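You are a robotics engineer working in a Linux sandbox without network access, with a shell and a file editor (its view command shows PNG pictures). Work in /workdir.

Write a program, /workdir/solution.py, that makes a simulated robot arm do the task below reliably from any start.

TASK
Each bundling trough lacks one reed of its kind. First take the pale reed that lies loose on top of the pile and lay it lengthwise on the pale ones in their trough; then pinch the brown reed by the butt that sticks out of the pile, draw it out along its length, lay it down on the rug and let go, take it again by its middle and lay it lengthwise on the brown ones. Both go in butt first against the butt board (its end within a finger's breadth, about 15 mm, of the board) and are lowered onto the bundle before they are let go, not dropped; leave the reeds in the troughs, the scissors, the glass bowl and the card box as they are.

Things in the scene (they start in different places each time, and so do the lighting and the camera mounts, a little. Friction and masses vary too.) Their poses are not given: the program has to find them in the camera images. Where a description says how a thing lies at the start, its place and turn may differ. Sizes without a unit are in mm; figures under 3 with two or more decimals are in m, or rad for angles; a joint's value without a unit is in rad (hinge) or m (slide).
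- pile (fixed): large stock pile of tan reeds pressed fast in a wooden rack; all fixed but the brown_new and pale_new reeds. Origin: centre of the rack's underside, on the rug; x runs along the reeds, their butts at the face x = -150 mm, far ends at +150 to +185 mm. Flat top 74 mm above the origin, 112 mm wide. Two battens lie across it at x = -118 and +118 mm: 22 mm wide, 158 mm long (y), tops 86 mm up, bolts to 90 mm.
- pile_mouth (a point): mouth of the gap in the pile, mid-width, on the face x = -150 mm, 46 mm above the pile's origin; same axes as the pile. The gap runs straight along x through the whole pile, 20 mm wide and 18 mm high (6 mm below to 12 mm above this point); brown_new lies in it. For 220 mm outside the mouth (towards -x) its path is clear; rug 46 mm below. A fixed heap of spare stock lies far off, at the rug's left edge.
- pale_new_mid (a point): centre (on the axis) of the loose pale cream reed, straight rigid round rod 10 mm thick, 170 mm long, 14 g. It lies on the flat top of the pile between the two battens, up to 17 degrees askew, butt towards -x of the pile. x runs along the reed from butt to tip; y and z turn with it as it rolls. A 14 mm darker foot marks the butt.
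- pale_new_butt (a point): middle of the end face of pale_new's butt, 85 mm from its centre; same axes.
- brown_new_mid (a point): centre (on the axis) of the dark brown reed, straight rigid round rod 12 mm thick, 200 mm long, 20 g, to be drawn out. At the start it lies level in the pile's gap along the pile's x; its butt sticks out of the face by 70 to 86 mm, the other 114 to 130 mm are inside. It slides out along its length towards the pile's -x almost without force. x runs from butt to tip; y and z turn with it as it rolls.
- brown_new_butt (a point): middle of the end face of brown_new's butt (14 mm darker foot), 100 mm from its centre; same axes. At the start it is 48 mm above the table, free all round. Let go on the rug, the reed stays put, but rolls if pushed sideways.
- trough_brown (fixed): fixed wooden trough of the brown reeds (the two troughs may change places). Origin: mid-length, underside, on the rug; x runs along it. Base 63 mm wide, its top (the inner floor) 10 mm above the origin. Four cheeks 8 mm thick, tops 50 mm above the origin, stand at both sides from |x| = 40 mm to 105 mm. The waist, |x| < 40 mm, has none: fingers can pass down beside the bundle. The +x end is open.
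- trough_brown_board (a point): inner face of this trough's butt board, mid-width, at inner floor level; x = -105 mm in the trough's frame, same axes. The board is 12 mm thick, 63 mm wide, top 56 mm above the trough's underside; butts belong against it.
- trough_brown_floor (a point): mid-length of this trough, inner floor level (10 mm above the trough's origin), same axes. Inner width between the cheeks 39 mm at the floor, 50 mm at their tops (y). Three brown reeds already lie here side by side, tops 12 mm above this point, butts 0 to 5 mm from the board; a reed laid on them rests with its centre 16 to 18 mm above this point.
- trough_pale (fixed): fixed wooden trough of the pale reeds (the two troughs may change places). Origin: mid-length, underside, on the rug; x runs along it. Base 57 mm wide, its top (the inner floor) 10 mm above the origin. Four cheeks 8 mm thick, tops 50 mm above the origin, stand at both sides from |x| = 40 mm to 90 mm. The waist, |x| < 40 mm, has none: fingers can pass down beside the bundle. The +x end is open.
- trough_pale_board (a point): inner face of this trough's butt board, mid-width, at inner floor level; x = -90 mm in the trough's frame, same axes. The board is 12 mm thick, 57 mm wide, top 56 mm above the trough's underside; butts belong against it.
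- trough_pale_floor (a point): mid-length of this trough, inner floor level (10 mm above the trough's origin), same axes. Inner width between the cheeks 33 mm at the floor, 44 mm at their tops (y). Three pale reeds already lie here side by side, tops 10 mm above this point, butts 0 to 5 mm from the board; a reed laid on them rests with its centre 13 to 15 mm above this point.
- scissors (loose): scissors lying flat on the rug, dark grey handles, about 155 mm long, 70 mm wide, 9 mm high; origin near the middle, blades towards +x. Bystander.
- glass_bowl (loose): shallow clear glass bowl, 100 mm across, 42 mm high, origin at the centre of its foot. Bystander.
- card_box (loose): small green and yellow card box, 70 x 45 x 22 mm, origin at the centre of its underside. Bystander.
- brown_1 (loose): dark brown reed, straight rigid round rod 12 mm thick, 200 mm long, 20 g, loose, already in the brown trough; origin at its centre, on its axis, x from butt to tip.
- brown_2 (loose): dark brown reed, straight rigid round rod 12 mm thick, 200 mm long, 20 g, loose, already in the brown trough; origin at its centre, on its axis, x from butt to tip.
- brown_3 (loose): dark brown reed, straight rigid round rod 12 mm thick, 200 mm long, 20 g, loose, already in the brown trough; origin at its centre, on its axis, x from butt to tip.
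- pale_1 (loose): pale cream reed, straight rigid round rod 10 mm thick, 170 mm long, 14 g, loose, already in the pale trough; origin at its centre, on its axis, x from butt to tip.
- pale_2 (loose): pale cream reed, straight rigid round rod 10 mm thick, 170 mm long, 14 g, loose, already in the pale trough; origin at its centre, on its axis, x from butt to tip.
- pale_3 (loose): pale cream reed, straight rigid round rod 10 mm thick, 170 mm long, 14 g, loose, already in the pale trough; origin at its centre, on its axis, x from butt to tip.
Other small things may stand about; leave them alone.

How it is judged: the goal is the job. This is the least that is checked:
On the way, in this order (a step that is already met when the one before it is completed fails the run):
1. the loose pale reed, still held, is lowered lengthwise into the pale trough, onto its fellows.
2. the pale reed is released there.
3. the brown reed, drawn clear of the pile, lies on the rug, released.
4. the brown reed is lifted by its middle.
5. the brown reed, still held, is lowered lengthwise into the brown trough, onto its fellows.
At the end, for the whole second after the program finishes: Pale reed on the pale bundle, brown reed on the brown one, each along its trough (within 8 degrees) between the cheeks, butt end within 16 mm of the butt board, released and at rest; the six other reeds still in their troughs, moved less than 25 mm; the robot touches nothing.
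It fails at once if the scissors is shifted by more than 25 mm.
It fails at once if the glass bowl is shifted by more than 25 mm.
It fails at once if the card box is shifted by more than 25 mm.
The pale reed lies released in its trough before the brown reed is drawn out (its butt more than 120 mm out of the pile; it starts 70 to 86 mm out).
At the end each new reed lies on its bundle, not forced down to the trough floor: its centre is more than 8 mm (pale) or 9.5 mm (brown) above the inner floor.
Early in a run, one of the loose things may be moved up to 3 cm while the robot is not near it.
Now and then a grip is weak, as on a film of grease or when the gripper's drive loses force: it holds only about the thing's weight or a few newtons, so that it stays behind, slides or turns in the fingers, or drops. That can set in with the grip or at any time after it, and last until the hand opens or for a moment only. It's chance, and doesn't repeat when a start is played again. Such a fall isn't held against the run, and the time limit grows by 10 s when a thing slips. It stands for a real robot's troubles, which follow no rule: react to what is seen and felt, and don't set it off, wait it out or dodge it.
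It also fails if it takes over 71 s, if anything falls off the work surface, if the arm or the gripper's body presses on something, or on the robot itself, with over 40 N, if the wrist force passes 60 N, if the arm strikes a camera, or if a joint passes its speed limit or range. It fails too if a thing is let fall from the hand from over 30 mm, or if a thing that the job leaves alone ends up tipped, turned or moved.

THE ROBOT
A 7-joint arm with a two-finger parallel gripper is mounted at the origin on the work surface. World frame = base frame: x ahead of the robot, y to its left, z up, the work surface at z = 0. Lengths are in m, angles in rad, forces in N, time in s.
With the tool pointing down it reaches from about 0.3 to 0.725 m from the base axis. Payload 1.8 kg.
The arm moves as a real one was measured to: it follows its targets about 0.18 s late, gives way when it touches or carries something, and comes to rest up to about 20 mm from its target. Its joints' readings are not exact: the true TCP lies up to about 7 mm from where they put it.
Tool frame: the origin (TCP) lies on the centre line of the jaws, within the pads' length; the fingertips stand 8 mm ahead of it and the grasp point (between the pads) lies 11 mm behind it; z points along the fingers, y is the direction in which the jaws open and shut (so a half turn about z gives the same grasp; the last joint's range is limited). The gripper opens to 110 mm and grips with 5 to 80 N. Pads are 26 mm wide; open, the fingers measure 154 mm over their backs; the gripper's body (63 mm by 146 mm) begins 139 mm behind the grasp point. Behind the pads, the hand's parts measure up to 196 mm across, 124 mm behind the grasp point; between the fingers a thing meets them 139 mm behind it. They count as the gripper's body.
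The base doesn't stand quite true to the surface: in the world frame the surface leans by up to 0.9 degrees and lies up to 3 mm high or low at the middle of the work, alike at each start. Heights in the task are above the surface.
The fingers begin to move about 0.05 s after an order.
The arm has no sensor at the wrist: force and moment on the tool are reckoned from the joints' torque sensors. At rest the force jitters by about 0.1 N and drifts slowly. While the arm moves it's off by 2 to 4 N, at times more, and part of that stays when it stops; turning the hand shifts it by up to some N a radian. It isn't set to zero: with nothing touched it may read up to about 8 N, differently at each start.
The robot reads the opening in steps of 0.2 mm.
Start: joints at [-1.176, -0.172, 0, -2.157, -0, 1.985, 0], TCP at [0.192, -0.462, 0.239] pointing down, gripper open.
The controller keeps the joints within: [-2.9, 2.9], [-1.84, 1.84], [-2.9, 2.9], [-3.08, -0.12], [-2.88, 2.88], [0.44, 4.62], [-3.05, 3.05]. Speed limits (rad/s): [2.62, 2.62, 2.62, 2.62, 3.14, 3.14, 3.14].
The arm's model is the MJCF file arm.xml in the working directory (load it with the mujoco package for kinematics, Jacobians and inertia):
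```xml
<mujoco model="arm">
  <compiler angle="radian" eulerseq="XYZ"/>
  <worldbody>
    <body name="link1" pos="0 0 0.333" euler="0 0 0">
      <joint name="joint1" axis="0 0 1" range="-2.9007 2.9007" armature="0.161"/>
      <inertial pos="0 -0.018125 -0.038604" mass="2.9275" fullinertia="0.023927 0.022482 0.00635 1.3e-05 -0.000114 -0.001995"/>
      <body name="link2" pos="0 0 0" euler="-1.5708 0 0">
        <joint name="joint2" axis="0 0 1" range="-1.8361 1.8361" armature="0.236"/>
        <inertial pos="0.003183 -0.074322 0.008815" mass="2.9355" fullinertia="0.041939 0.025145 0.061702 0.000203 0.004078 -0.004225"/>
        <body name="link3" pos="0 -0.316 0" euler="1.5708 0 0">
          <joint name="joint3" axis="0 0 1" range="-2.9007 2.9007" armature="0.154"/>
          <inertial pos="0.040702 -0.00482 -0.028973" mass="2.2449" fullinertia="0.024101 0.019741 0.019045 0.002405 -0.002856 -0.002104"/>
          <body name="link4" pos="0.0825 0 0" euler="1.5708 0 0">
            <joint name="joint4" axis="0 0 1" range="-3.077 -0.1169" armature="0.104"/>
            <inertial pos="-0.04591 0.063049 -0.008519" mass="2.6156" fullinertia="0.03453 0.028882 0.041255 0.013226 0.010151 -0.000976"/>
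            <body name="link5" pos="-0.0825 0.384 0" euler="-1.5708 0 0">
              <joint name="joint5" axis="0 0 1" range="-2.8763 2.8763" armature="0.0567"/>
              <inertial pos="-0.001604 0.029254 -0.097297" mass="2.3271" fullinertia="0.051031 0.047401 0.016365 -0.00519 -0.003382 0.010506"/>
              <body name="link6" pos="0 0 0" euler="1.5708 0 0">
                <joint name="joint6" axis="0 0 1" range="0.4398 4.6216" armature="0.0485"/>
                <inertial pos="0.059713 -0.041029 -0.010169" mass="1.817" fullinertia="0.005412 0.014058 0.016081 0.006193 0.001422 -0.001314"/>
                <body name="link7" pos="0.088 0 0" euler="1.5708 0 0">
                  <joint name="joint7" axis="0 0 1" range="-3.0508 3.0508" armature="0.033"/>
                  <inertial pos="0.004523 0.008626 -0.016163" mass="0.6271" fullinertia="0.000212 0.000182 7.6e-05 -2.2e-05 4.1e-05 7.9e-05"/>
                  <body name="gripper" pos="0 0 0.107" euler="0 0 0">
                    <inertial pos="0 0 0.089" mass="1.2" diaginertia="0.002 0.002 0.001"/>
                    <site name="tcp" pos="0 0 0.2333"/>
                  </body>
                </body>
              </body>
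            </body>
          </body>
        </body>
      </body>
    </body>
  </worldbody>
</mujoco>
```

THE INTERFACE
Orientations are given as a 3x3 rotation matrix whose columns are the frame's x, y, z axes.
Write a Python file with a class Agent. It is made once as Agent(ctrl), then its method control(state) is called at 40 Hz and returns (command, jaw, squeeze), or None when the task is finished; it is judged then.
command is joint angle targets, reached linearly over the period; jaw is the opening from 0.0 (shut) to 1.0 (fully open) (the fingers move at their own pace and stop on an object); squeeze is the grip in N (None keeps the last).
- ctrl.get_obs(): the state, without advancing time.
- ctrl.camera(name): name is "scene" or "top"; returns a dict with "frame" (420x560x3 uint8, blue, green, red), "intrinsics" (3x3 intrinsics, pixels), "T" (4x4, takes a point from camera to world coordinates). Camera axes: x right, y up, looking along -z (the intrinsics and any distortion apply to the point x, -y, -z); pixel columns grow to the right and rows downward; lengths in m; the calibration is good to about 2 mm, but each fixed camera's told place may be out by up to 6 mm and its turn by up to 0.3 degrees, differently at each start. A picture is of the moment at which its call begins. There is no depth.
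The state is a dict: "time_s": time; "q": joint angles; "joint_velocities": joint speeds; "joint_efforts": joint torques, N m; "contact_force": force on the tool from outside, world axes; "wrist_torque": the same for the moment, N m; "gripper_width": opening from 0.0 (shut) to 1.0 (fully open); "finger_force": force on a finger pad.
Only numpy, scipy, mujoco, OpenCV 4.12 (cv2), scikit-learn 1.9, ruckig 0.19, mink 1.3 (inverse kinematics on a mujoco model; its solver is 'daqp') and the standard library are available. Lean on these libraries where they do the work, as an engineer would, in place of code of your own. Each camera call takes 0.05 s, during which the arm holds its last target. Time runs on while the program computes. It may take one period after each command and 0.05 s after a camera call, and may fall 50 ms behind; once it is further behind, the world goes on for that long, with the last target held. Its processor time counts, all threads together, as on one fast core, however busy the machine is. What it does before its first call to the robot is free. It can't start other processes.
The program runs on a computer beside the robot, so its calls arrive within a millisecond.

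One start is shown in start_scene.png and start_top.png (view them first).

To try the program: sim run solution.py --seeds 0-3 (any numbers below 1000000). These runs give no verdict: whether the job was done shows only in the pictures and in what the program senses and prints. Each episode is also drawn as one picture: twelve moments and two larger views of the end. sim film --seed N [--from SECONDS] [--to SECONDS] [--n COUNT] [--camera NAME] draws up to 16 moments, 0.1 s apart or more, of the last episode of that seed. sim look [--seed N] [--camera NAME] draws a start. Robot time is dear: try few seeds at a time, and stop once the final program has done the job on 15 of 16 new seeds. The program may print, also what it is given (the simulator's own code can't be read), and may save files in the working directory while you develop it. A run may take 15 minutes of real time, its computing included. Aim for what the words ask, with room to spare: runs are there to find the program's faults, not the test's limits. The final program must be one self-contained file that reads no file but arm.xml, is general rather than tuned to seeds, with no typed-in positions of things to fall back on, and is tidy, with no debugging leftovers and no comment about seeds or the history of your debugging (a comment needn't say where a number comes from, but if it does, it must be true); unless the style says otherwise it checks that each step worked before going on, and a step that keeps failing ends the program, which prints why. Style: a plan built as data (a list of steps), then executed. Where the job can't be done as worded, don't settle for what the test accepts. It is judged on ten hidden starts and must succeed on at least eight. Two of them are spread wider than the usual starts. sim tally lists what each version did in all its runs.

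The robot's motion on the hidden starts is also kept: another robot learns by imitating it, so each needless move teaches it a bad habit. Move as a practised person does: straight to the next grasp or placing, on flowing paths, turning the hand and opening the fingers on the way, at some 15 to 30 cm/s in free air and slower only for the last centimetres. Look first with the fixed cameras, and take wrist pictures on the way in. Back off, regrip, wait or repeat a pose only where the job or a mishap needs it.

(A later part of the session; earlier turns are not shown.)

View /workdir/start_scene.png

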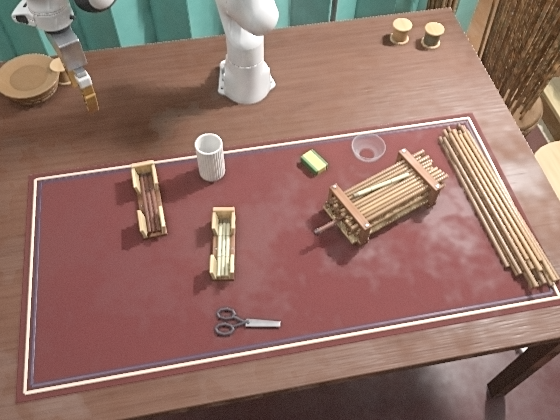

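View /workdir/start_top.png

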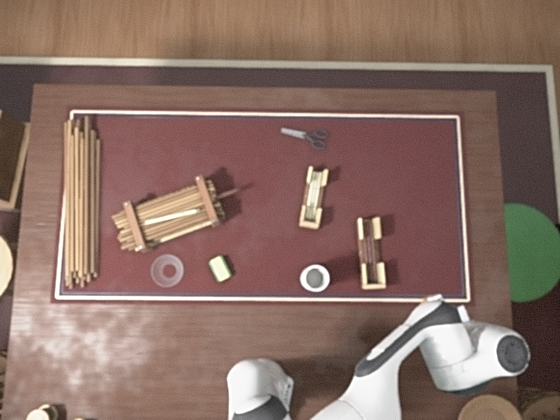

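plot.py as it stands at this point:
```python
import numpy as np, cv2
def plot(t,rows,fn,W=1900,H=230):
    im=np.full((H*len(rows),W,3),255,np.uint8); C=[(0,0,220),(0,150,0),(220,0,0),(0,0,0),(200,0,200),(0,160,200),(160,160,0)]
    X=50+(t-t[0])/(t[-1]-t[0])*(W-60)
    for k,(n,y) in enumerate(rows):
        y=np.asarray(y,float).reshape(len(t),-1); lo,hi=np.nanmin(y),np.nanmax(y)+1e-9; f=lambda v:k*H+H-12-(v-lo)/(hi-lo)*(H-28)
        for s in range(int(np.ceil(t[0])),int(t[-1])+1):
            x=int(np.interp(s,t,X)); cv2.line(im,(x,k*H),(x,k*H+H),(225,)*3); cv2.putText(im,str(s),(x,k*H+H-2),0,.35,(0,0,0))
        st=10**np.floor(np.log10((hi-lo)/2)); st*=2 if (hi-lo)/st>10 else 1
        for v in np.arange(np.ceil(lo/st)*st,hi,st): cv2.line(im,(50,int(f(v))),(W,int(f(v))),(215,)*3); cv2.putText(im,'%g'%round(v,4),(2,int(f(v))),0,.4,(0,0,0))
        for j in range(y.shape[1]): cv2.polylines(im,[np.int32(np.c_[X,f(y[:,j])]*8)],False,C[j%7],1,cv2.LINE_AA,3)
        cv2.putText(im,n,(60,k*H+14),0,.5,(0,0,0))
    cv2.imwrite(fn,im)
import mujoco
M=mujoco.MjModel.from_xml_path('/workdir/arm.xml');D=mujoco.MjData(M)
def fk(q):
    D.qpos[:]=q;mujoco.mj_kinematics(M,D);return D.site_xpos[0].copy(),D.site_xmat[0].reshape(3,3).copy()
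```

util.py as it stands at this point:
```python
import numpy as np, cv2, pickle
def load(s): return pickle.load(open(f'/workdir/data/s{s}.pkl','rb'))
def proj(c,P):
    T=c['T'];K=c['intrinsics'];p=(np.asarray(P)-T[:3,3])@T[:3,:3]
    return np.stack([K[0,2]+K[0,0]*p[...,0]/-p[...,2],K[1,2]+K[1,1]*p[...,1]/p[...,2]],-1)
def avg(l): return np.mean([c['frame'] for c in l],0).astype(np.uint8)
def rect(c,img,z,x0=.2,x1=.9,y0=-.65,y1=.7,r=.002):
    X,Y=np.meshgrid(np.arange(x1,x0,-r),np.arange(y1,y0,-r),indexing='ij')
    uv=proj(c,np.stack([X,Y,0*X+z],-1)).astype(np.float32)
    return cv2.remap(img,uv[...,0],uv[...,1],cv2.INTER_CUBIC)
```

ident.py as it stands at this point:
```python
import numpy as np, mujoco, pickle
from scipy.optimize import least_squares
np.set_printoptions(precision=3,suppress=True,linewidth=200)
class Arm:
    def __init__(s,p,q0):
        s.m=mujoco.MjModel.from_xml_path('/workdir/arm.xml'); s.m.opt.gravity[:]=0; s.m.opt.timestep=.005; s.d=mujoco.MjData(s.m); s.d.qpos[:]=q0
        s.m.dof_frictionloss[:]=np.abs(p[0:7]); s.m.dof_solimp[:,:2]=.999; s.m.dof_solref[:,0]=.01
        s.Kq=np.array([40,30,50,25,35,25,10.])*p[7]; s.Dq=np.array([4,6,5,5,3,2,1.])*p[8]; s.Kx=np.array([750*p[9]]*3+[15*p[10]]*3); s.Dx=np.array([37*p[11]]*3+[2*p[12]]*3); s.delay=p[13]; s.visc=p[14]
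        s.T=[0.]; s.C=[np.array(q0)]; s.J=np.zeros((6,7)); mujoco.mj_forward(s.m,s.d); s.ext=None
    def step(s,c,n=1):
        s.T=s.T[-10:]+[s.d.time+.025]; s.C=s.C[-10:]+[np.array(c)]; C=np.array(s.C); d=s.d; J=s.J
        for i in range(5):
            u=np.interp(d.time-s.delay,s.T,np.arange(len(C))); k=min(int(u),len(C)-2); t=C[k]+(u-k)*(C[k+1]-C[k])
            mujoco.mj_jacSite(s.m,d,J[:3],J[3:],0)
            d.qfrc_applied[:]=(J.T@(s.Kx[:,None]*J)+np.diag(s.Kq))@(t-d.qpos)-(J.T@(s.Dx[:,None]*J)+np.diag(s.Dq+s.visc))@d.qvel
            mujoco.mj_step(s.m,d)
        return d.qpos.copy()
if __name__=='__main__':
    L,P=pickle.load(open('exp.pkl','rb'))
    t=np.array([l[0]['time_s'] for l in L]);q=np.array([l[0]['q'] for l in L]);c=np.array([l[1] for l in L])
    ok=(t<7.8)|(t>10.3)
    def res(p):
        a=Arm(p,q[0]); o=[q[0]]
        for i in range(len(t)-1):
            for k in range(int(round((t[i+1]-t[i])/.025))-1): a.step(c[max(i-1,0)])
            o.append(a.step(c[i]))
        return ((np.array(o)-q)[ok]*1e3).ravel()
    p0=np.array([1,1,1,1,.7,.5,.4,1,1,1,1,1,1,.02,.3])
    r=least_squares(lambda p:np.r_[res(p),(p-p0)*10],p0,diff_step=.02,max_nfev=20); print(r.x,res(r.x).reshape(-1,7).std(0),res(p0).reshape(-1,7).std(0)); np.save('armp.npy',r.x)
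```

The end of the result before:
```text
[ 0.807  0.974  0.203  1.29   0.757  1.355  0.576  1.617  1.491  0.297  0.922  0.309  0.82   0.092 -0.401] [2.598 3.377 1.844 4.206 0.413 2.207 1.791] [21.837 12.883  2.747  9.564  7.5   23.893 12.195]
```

```bash
cd /workdir; sed -i 's/s.Kq=np.array(\[40,30,50,25,35,25,10.\])\*p\[7\]; s.Dq=np.array(\[4,6,5,5,3,2,1.\])\*p\[8\]/s.Kq=np.array([40,30,50,25,35,25,10.])*p[7]*np.exp(p[15:22]); s.Dq=np.array([4,6,5,5,3,2,1.])*p[8]*np.exp(p[22:29])/; s/1,1,1,1,1,1,.02,.3\])/1,1,.5,1,.5,1,.06,.1]+[.1]*14)/; s/ok=(t<7.8)|(t>10.3)/ok=(t<7.8)|(t>10.6)/; s/diff_step=.02/diff_step=.05/' ident.py; OMP_NUM_THREADS=1 python ident.py; python -c "
from ident import *;from plot import *
L,P=pickle.load(open('exp.pkl','rb'))
t=np.array([l[0]['time_s'] for l in L]);q=np.array([l[0]['q'] for l in L]);c=np.array([l[1] for l in L]);F=np.array([l[0]['contact_force'] for l in L])
for i in list(range(0,24,2))+list(np.flatnonzero((t>7.75)&(t<8.05)))+list(np.flatnonzero((t>8.95)&(t<9.5))): print('%.3f'%t[i],fk(c[i])[0]*1e3,fk(q[i])[0]*1e3,F[i])
"
```

```text
[ 0.605  0.882  0.922  1.248  0.983  1.314  0.219  1.529  1.229  0.252  0.559  0.196  0.534  0.069 -0.284  0.192 -0.086  0.633 -0.162  1.686  0.068 -1.286  0.828  0.117  0.265 -0.029  0.118  0.417
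 -0.497] [1.558 3.111 0.789 4.203 0.425 1.767 1.165] [10.257  4.763  0.971  3.802  5.439 17.304  4.613]
0.000 [ 192.413 -461.74   238.761] [ 192.411 -461.743  238.761] [-0.749 -0.982 -0.558]
0.150 [ 192.457 -461.666  238.755] [ 192.403 -461.758  238.761] [-0.884 -1.2   -0.493]
0.200 [ 192.62  -461.395  238.735] [ 192.416 -461.766  238.779] [-0.855 -1.141 -0.395]
0.250 [ 192.969 -460.814  238.691] [ 192.396 -461.773  238.773] [-0.854 -1.365 -0.65 ]
0.300 [ 193.567 -459.819  238.615] [ 192.421 -461.761  238.774] [-0.821 -1.22  -0.606]
0.350 [ 194.466 -458.323  238.502] [ 192.394 -461.777  238.78 ] [-0.871 -1.146 -0.528]
0.400 [ 195.714 -456.248  238.345] [ 192.402 -461.764  238.781] [-0.708 -1.178 -0.574]
0.450 [ 197.349 -453.528  238.139] [ 192.436 -461.739  238.759] [-1.056 -1.267 -0.33 ]
0.500 [ 199.403 -450.11   237.88 ] [ 192.631 -461.549  238.642] [-0.465 -0.558 -1.094]
0.550 [ 201.904 -445.949  237.565] [ 193.209 -461.017  238.349] [-1.258  0.379 -1.373]
0.600 [ 204.871 -441.012  237.191] [ 194.3   -460.009  237.761] [-1.965 -0.759 -1.973]
0.650 [ 208.319 -435.275  236.756] [ 195.978 -458.454  236.914] [-0.163 -4.122  0.951]
7.775 [500.   -0.    7.5] [495.029   2.419  14.304] [ 0.115 -5.707 -0.501]
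7.800 [500.      0.      6.875] [495.037   2.427  13.689] [-0.561 -5.897 -0.4  ]
7.825 [500.    -0.     6.25] [495.046   2.427  13.075] [ 0.014 -5.791 -2.071]
7.850 [500.     -0.      5.625] [495.05    2.437  12.459] [-0.017 -7.118 -1.808]
7.875 [500.   0.   5.] [495.137   2.442  11.915] [-0.684 -6.305  1.936]
7.900 [500.     -0.      4.375] [495.26    2.439  11.59 ] [-1.649 -6.089  4.146]
7.925 [500.    -0.     3.75] [495.313   2.431  11.484] [-2.109 -6.408  4.435]
7.950 [500.      0.      3.125] [495.324   2.438  11.5  ] [-2.399 -5.997  4.391]
7.975 [500.   -0.    2.5] [495.36    2.421  11.503] [-1.813 -6.069  4.522]
8.000 [500.      0.      1.875] [495.358   2.426  11.491] [-1.923 -6.014  4.136]
8.025 [500.    -0.     1.25] [495.355   2.441  11.494] [-1.674 -5.847  4.486]
9.025 [500.     -0.     -4.878] [495.435   2.423  10.846] [-3.227 -5.445 10.882]
9.050 [500.     -0.     -4.605] [495.451   2.457  10.857] [-3.231 -5.444 10.733]
9.075 [500.     -0.     -4.101] [495.871   2.438  10.906] [ 0.402 -5.253  7.486]
9.100 [500.     -0.     -3.315] [496.934   2.455  11.02 ] [ 0.667 -5.305  7.19 ]
9.125 [500.     -0.     -2.206] [498.167   2.446  11.057] [ 2.289 -3.285  7.83 ]
9.150 [500.     -0.     -0.746] [499.304   2.448  11.034] [ 2.2   -4.282 10.41 ]
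9.175 [500.     -0.      1.082] [500.192   2.46   10.96 ] [ 2.125 -5.457 10.11 ]
9.200 [500.     -0.      3.287] [500.806   2.449  10.932] [ 2.865 -5.431  9.931]
9.225 [500.     -0.      5.869] [501.165   2.448  10.954] [ 2.331 -5.216  8.841]
9.250 [500.    -0.     8.82] [501.309   2.451  11.003] [ 2.306 -5.567  9.386]
9.275 [500.     -0.     12.123] [501.361   2.461  11.003] [ 2.395 -5.634  9.805]
9.300 [500.     -0.     15.757] [501.367   2.456  11.023] [ 2.111 -5.615  9.768]
9.325 [500.     -0.     19.693] [501.393   2.453  11.044] [ 2.27  -5.529  9.572]
9.350 [500.     -0.     23.897] [501.456   2.473  11.121] [ 2.324 -5.657  8.602]
9.375 [500.     -0.     28.331] [501.555   2.471  11.275] [ 1.6   -5.925  6.626]
9.400 [500.     -0.     32.954] [501.716   2.456  11.509] [ 2.085 -5.628  4.518]
9.425 [500.     -0.     37.722] [501.893   2.461  11.792] [ 1.84  -5.908  2.74 ]
9.450 [500.     -0.     42.586] [502.114   2.469  12.134] [ 1.507 -5.807  0.794]
9.475 [500.   -0.   47.5] [502.294   2.461  12.548] [ 1.342 -5.85   0.508]
```

```bash
cd /workdir; cat > tune.py <<'E'
from ident import *; from plot import fk,plot
L,P=pickle.load(open('exp.pkl','rb')); c=np.array([l[1] for l in L]); p=np.load('armp.npy')
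v=np.gradient(c,axis=0)*40; X=np.array([fk(a)[0] for a in c])
def run(kp,ki,lead,ff,lag,pp,show=False):
    a=Arm(pp,c[0]); q=c[0]; I=np.zeros(7); o=[]; sg=np.zeros(7); T=np.arange(len(c))*.025
    ref=np.stack([np.interp(T-lag,T,b) for b in c.T],1)
    for i in range(len(c)):
        e=ref[i]-q; I+=ki*.025*e
        if i: sg=np.clip(sg+(c[i]-c[i-1])/.0015,-1,1)
        o.append(q); q=a.step(c[i]+lead*v[i]+kp*e+I+ff*sg*np.array([.005,.015,.008,.02,.01,.026,.018]))
    E=(np.array([fk(x)[0] for x in o])-np.array([fk(x)[0] for x in ref]))*1e3
    slow=np.linalg.norm(np.gradient(X,axis=0),axis=1)*40<.05
    if show: plot(T,[('x',X),('E',E),('e',(np.array(o)-ref)*1e3)],'/tmp/a.png')
    return np.sqrt((E**2).sum(1).mean()),np.sqrt((E[slow]**2).sum(1).mean()),np.linalg.norm(E[slow],axis=1).max()
p2=p.copy();p2[:7]*=1.5;p2[13]+=.025; p3=p.copy();p3[:7]*=.6
for a in [(0,0,0,0,.2),(0,3,0,0,.2),(.5,4,0,0,.2),(.5,4,0,.8,.2),(0,2,.1,.8,.12),(.5,3,.1,.8,.12),(.5,3,.12,.8,.1),(.5,3,.12,0,.1),(.8,4,.12,.8,.1),(.5,4,.12,.6,.1),(.3,3,.14,.8,.1),(1,5,.12,.6,.1),(.5,3,.12,1,.1),(.5,3,.06,.8,.15)]:
    print(a,*[np.array(run(*a,x)) for x in(p,p2,p3)])
run(.5,3,.12,.8,.1,p,True)
E
OMP_NUM_THREADS=1 python tune.py
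```

View /tmp/a.png

```text
(0, 0, 0, 0, 0.2) [ 7.949  6.95  11.387] [12.984 10.894 21.612] [ 5.581  4.422 11.18 ]
(0, 3, 0, 0, 0.2) [ 9.443  8.52  26.747] [13.22  11.512 35.72 ] [ 8.017  7.579 24.167]
(0.5, 4, 0, 0, 0.2) [ 7.271  6.089 23.384] [11.403  9.984 34.052] [ 6.521  5.523 22.324]
(0.5, 4, 0, 0.8, 0.2) [ 7.175  5.931 23.894] [11.097 10.566 39.497] [ 5.88   4.767 15.932]
(0, 2, 0.1, 0.8, 0.12) [ 9.5    8.083 31.618] [12.32  10.933 35.919] [ 9.346  7.497 34.522]
(0.5, 3, 0.1, 0.8, 0.12) [ 6.385  4.628 27.129] [ 9.849  8.701 30.889] [ 6.273  4.587 25.101]
(0.5, 3, 0.12, 0.8, 0.1) [ 6.936  5.064 30.717] [10.195  8.922 34.536] [ 6.804  4.878 27.74 ]
(0.5, 3, 0.12, 0, 0.1) [ 7.107  5.344 27.439] [10.063  8.19  32.273] [ 6.58   5.097 25.636]
(0.8, 4, 0.12, 0.8, 0.1) [ 7.256  6.199 24.531] [ 9.743  8.    32.796] [ 6.522  5.153 20.761]
(0.5, 4, 0.12, 0.6, 0.1) [ 7.462  6.013 27.78 ] [11.521 10.059 35.05 ] [ 6.977  5.484 25.542]
(0.3, 3, 0.14, 0.8, 0.1) [ 8.37   6.13  33.527] [10.857  9.353 37.678] [ 8.323  5.771 32.174]
(1, 5, 0.12, 0.6, 0.1) [ 8.292  6.497 24.25 ] [160.849 195.94  878.873] [ 5.842  4.583 20.996]
(0.5, 3, 0.12, 1, 0.1) [ 7.403  5.281 32.165] [10.742  9.241 38.327] [ 7.356  5.038 28.023]
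(0.5, 3, 0.06, 0.8, 0.15) [ 5.849  4.449 21.7  ] [ 9.794  8.808 32.565] [ 5.762  4.446 20.869]
```

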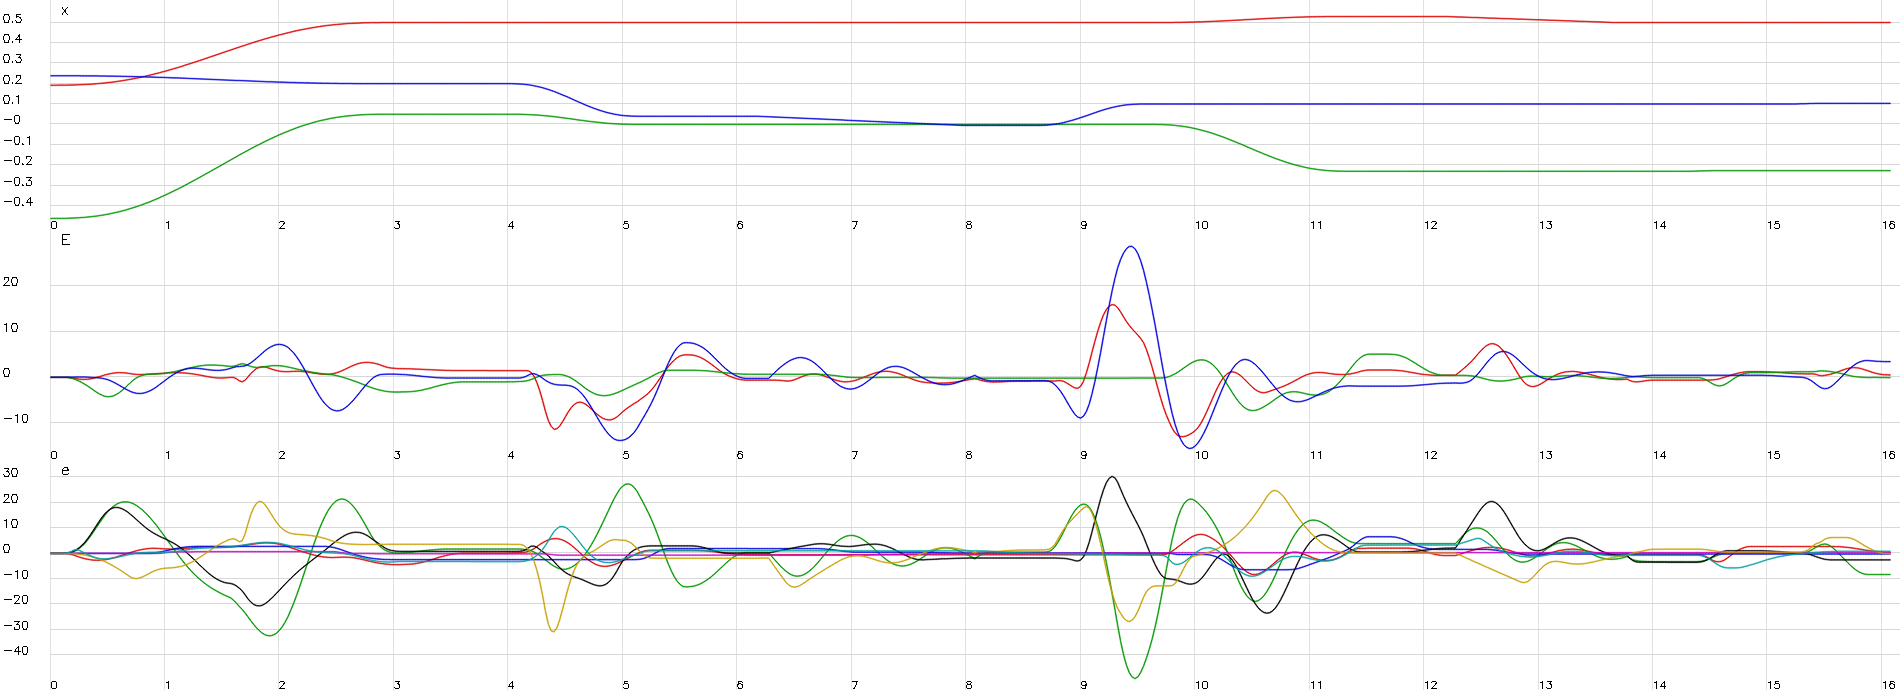

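```bash
cd /workdir; cp exp.pkl exp1.pkl; python - <<'E'
s=open('exp.py').read()
a=s.index("        s.jaw=.4")
s=s[:a]+'''        s.jaw=.4
        yield from s.go([.6,-.1,.2,0],2); yield from s.go(s.x,.4); s.pic()
        yield from s.go([.72,.1,.13,0.3],1.2); s.jaw=.1; yield from s.go(s.x,.4); s.pic()
        yield from s.go([.70,.1,.13,-.6],.9); yield from s.go(s.x,.4); s.pic()
        yield from s.go([.70,.1,.13,1.0],1.3); yield from s.go(s.x,.4); s.pic()
        yield from s.go([.55,.35,.22,1.9],1.3); s.jaw=.35
        yield from s.go([.55,.35,.13,1.9],.7); yield from s.go(s.x,.4); s.pic()
        yield from s.go([.55,.05,.13,1.4],1.4); yield from s.go([.55,.05,.05,1.4],.7); yield from s.go(s.x,.4); s.pic()
        yield from s.go([.55,.05,.15,1.4],.7); s.jaw=.1; yield from s.go([.48,-.48,.15,.1],2.2); yield from s.go([.48,-.48,.1,.1],.7); yield from s.go(s.x,.4); s.pic()
        yield from s.go([.45,-.48,.1,.1],1,True); yield from s.go([.45,-.48,.08,.1],.8,True); yield from s.go([.45,-.48,.2,.1],.8)
        q0=s.cf.q.copy()
        for i in range(120):
            t=i/40; yield q0+np.sin(np.pi*t/3)**2*np.array([.04,0,.08,0,.2,.1,.2])*np.sin(np.array([5,1,4,1,6,7,5.5])*t)
'''
open('exp.py','w').write(s)
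E
sim run exp.py --seeds 2; cp exp.pkl exp2.pkl
cat > id2.py <<'E'
from ident import *; import ident
from scipy.signal import savgol_filter as sg
m=mujoco.MjModel.from_xml_path('arm.xml'); m.opt.gravity[:]=0; d=mujoco.MjData(m)
def prep(fn):
    L,P=pickle.load(open(fn,'rb'))
    t=np.array([l[0]['time_s'] for l in L]);q=np.array([l[0]['q'] for l in L]);c=np.array([l[1] for l in L]);v=np.array([l[0]['joint_velocities'] for l in L])
    a=np.gradient(sg(v,5,2,axis=0),t,axis=0); tau=[];Js=[]
    for i in range(len(t)):
        d.qpos[:]=q[i];d.qvel[:]=v[i];d.qacc[:]=a[i];mujoco.mj_inverse(m,d);tau.append(d.qfrc_inverse.copy());J=np.zeros((6,7));mujoco.mj_jacSite(m,d,J[:3],J[3:],0);Js.append(J)
    return t,q,c,v,np.array(tau),np.array(Js)
if __name__=='__main__':
  for fn in('exp1.pkl','exp2.pkl'):
    t,q,c,v,tau,J=prep(fn); ok=((t<7.8)|(t>10.)) if '1' in fn else t>0
    for dl in (.03,.05,.07,.09,.11,.13):
      e=np.stack([np.interp(t-dl,np.r_[t[1:],t[-1]+.025],b) for b in c.T],1)-q; print(fn,dl)
      o=[]
      for j in range(7):
        k=ok&(abs(v[:,j])>.015)
        if k.sum()<20: continue
        A=np.c_[tau[:,j],v[:,j],np.sign(v[:,j]),np.ones(len(t))][k]; x,*_=np.linalg.lstsq(A,e[k,j],rcond=None); o.append([1/x[0],x[1],x[2]*1e3,x[3]*1e3,(A@x-e[k,j]).std()*1e3])
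      print(np.array(o).T)
E
python id2.py
python -c "
from plot import *;from util import *
L,P=pickle.load(open('exp.pkl','rb'))
o=[]
for st,cam,b in P:
    x,R=fk(st['q']);u=proj(cam,x);im=cv2.resize(cv2.getRectSubPix(cam['frame'],(70,80),(u[0],u[1]-20)),None,fx=7,fy=7,interpolation=cv2.INTER_CUBIC)
    for sx in(-1,1):
      for sy in(-1,1):
        v=(proj(cam,x+R@[.013*sx,sy*st['gripper_width']*.055,.008])-u+[35,60])*7;cv2.circle(im,tuple(np.int32(v)),2,(255,0,0),-1)
    o.append(im)
cv2.imwrite('/tmp/b.png',np.vstack([np.hstack(o[:4]),np.hstack(o[4:])]))
"
```

View /tmp/b.png

```text
seed 2: ran (23.6 s)
  peaks (forces smoothed over 0.04 s; joint_speed as a share of its limit): {'wrist_N': 2.33, 'joint_speed': 0.69}
seed 2 drawn, picture: /workdir/pics/film_20_2.png
1 run
exp1.pkl 0.03
[[113.788  82.035 145.753  -8.653   7.115]
 [  0.15    0.194   0.188   0.136   0.169]
 [  5.776  18.603  22.821  32.082  16.875]
 [  2.155 -10.921   4.734  -5.284   1.725]
 [  1.824  10.986  13.862  11.218   3.222]]
exp1.pkl 0.05
[[149.252  93.954 206.661 -11.038  19.307]
 [  0.13    0.179   0.174   0.121   0.149]
 [  5.558  18.183  22.095  31.416  16.768]
 [  1.967 -11.146   4.483  -4.95    1.74 ]
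 [  1.369  10.419  12.65   10.265   3.127]]
exp1.pkl 0.07
[[202.305 108.271 337.541 -14.563 -40.725]
 [  0.111   0.163   0.159   0.104   0.129]
 [  5.401  17.833  21.429  30.867  16.774]
 [  1.829 -11.335   4.267  -4.648   1.753]
 [  1.09    9.984  11.685   9.499   3.074]]
exp1.pkl 0.09
[[290.554 125.891 822.78  -20.251 -10.957]
 [  0.091   0.146   0.143   0.087   0.109]
 [  5.278  17.526  20.802  30.404  16.846]
 [  1.721 -11.5     4.077  -4.375   1.761]
 [  0.983   9.672  10.946   8.889   3.05 ]]
exp1.pkl 0.11
[[  454.519   147.655 -2565.233   -30.343    -6.75 ]
 [    0.072     0.129     0.127     0.069     0.088]
 [    5.18     17.255    20.209    30.026    16.972]
 [    1.638   -11.641     3.912    -4.137     1.764]
 [    1.009     9.471    10.43      8.42      3.05 ]]
exp1.pkl 0.13
[[ 818.376  174.517 -543.412  -50.964   -5.128]
 [   0.052    0.111    0.111    0.051    0.068]
 [   5.099   17.013   19.645   29.729   17.139]
 [   1.575  -11.759    3.771   -3.938    1.76 ]
 [   1.098    9.368   10.121    8.072    3.074]]
exp2.pkl 0.03
[[ 158.811  106.936 1653.32   458.509   12.314   62.947    4.688]
 [   0.144    0.2      0.157    0.223    0.121    0.121    0.155]
 [   6.61    16.961   -0.096   22.235   14.153   30.218   26.083]
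 [   1.751   -8.59    -1.25    -3.589   -0.93    -0.793    3.921]
 [   5.614   16.153    7.975   22.132    8.792   17.729    7.546]]
exp2.pkl 0.05
[[   190.581    122.011 -19019.052    885.267     18.905    165.039      7.976]
 [     0.125      0.189      0.132      0.209      0.113      0.109      0.136]
 [     6.781     15.662      0.545     21.159     13.607     29.971     25.828]
 [     1.701     -9.23      -1.211     -4.325     -1.322     -1.039      3.992]
 [     4.503     14.535      7.576     19.855      5.887     15.389      7.468]]
exp2.pkl 0.07
[[  230.346   141.378 -1732.625  5931.765    35.647  -370.092    20.665]
 [    0.106     0.176     0.107     0.194     0.101     0.095     0.117]
 [    6.969    14.511     1.08     20.242    12.825    29.791    25.597]
 [    1.668    -9.801    -1.172    -4.945    -1.669    -1.238     3.985]
 [    3.799    13.284     7.241    18.127     3.985    13.578     7.403]]
exp2.pkl 0.09
[[  281.534   166.9   -1004.382 -1432.297   156.636   -96.022   -51.881]
 [    0.087     0.162     0.082     0.177     0.087     0.079     0.097]
 [    7.155    13.483     1.528    19.441    11.886    29.652    25.379]
 [    1.646   -10.318    -1.133    -5.48     -1.971    -1.395     3.925]
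 [    3.459    12.369     6.968    16.933     3.499    12.358     7.304]]
exp2.pkl 0.11
[[ 346.719  201.51  -766.278 -687.82   -84.778  -59.012  -12.989]
 [   0.067    0.147    0.058    0.16     0.072    0.061    0.077]
 [   7.328   12.578    1.886   18.752   10.804   29.542   25.171]
 [   1.634  -10.784   -1.094   -5.935   -2.224   -1.507    3.818]
 [   3.415   11.773    6.746   16.268    4.244   11.775    7.174]]
exp2.pkl 0.13
[[ 426.887  250.163 -665.355 -480.17   -38.154  -45.077   -8.052]
 [   0.048    0.131    0.034    0.142    0.054    0.042    0.056]
 [   7.478   11.799    2.151   18.166    9.595   29.449   24.966]
 [   1.631  -11.198   -1.055   -6.313   -2.42    -1.569    3.668]
 [   3.549   11.457    6.564   16.075    5.338   11.775    7.08 ]]
```

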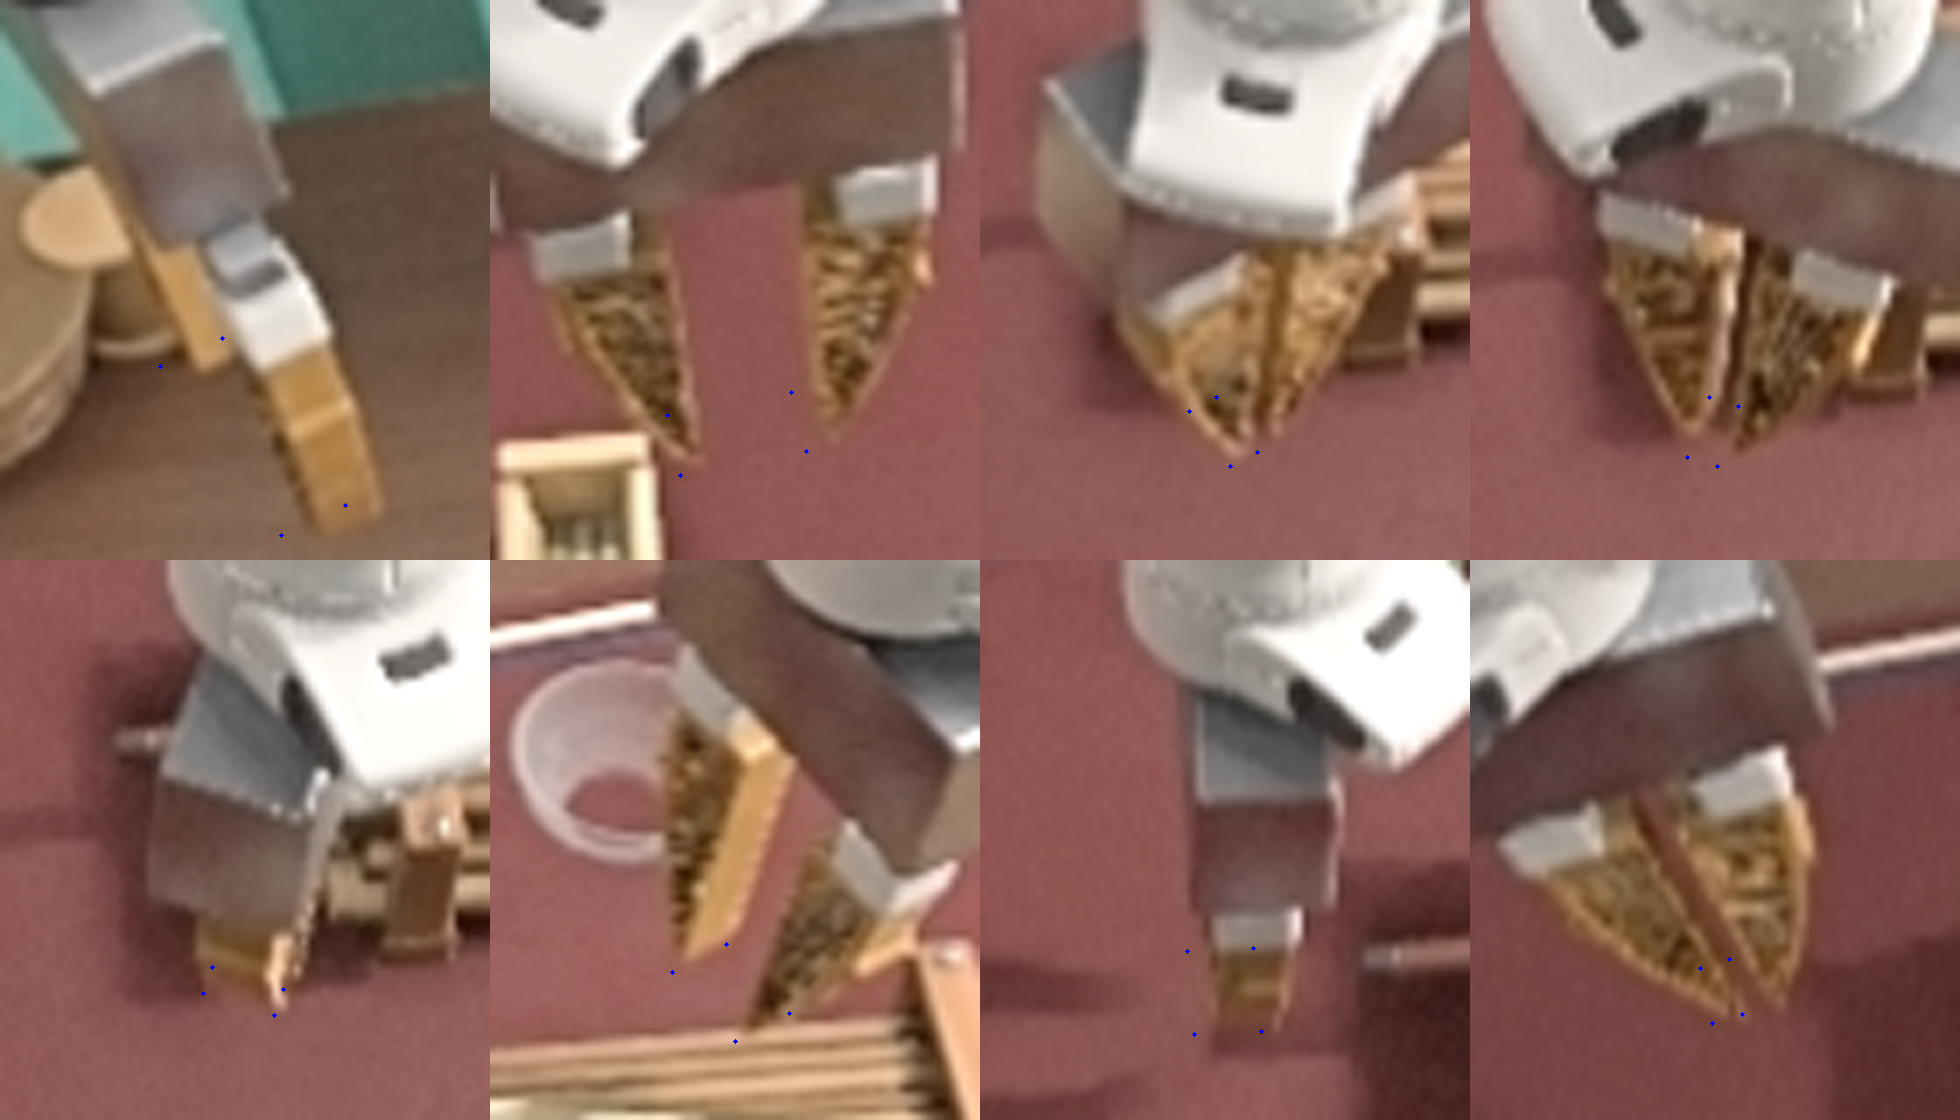

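```bash
cd /workdir; cat > id3.py <<'E'
from id2 import *; from plot import plot
m2=mujoco.MjModel.from_xml_path('arm.xml'); d2=mujoco.MjData(m2)
def grav(q):
    d2.qpos[:]=q; mujoco.mj_forward(m2,d2); return d2.qfrc_bias.copy()
DS=[]
for fn in('exp1.pkl','exp2.pkl'):
    t,q,c,v,tau,J=prep(fn); DS.append((t,q,c,v,tau,J,np.array([grav(x) for x in q]),((t<7.8)|(t>10.)) if '1' in fn else t>0))
def parts(p,D):
    t,q,c,v,tau,J,g,ok=D
    e=np.stack([np.interp(t-p[0],np.r_[t[1:],t[-1]+.025],b) for b in c.T],1)-q
    Kx=np.repeat(p[1:3]*[750,15],3);Dx=np.repeat(p[3:5]*[37,2],3)
    w=Kx*np.einsum('nij,nj->ni',J,e)-Dx*np.einsum('nij,nj->ni',J,v)
    return np.einsum('nij,ni->nj',J,w)+p[5:12]*[40,30,50,25,35,25,10]*e-p[12:19]*[4,6,5,5,3,2,1]*v-tau
def res(p):
    o=[]
    for D in DS:
        v,g,ok=D[3],D[6],D[7]; r=parts(p,D)-np.sign(v)*(p[19:26]+p[26]*abs(g))-p[27:34]
        o.append((r*(abs(v)>.015)*ok[:,None]).ravel())
    return np.r_[np.concatenate(o),(p[1:19]-1)*.5]
r=least_squares(res,np.r_[.03,np.ones(18),np.ones(7)*.5,0,np.zeros(7)],loss='soft_l1',f_scale=.2);p=r.x
print(p[:5],p[5:12],p[12:19],p[19:27],p[27:],sep='\n')
D=DS[1];f=parts(p,D)
plot(D[0],[(f'j{j+1}',np.c_[f[:,j],np.clip(D[3][:,j]*3,-1,1)]) for j in range(7)],'/tmp/a.png',H=190)
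E
python id3.py
```

View /tmp/a.png

```text
[0.068 0.353 0.125 0.61  0.112]
[2.298 1.885 0.245 0.136 1.479 1.586 0.402]
[ 2.849  1.597 -0.478  0.458  2.056  2.166  0.494]
[ 0.815  0.284  0.855 -0.107  1.02   1.146  0.13   0.025]
[ 0.133 -1.141  0.003  0.592 -0.084  0.234  0.022]
```

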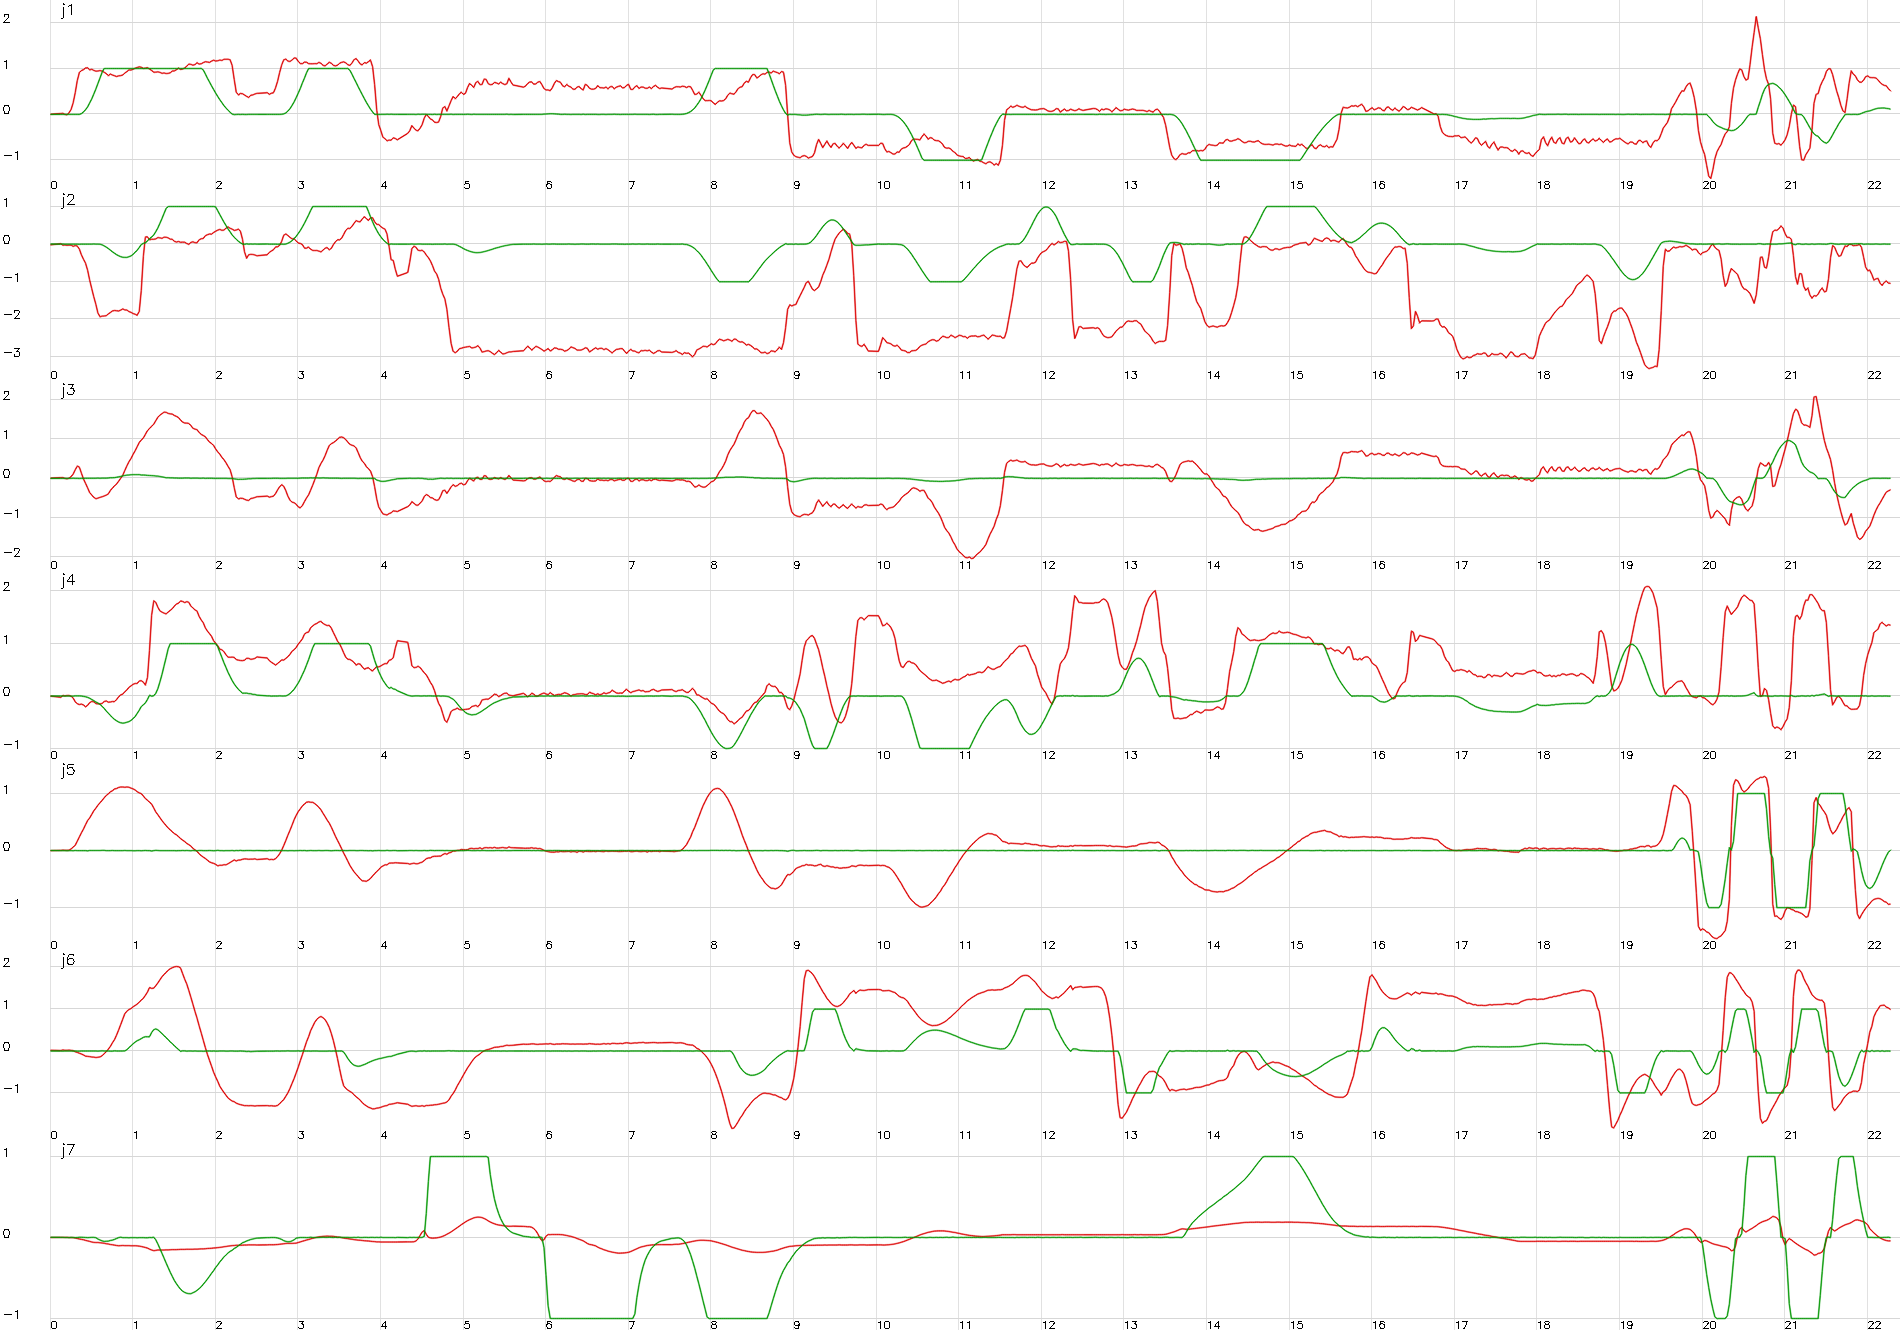

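```bash
cd /workdir; cat > id4.py <<'E'
from id2 import *; from plot import plot
m2=mujoco.MjModel.from_xml_path('arm.xml'); d2=mujoco.MjData(m2)
def grav(q):
    d2.qpos[:]=q; mujoco.mj_forward(m2,d2); return d2.qfrc_bias.copy()
t,q,c,v,tau,J=prep('exp2.pkl'); L,P=pickle.load(open('exp2.pkl','rb')); u=np.array([l[0]['joint_efforts']-grav(l[0]['q']) for l in L]); u-=u[0]
e=np.stack([np.interp(t-.17,np.r_[t[1:],t[-1]+.025],b) for b in c.T],1)-q
plot(t,[(f'j{j+1} eff,vel,e*30,tau',np.c_[u[:,j],np.clip(v[:,j]*3,-1,1),e[:,j]*30,tau[:,j]]) for j in range(7)],'/tmp/a.png',H=190)
E
python id4.py
```

View /tmp/a.png

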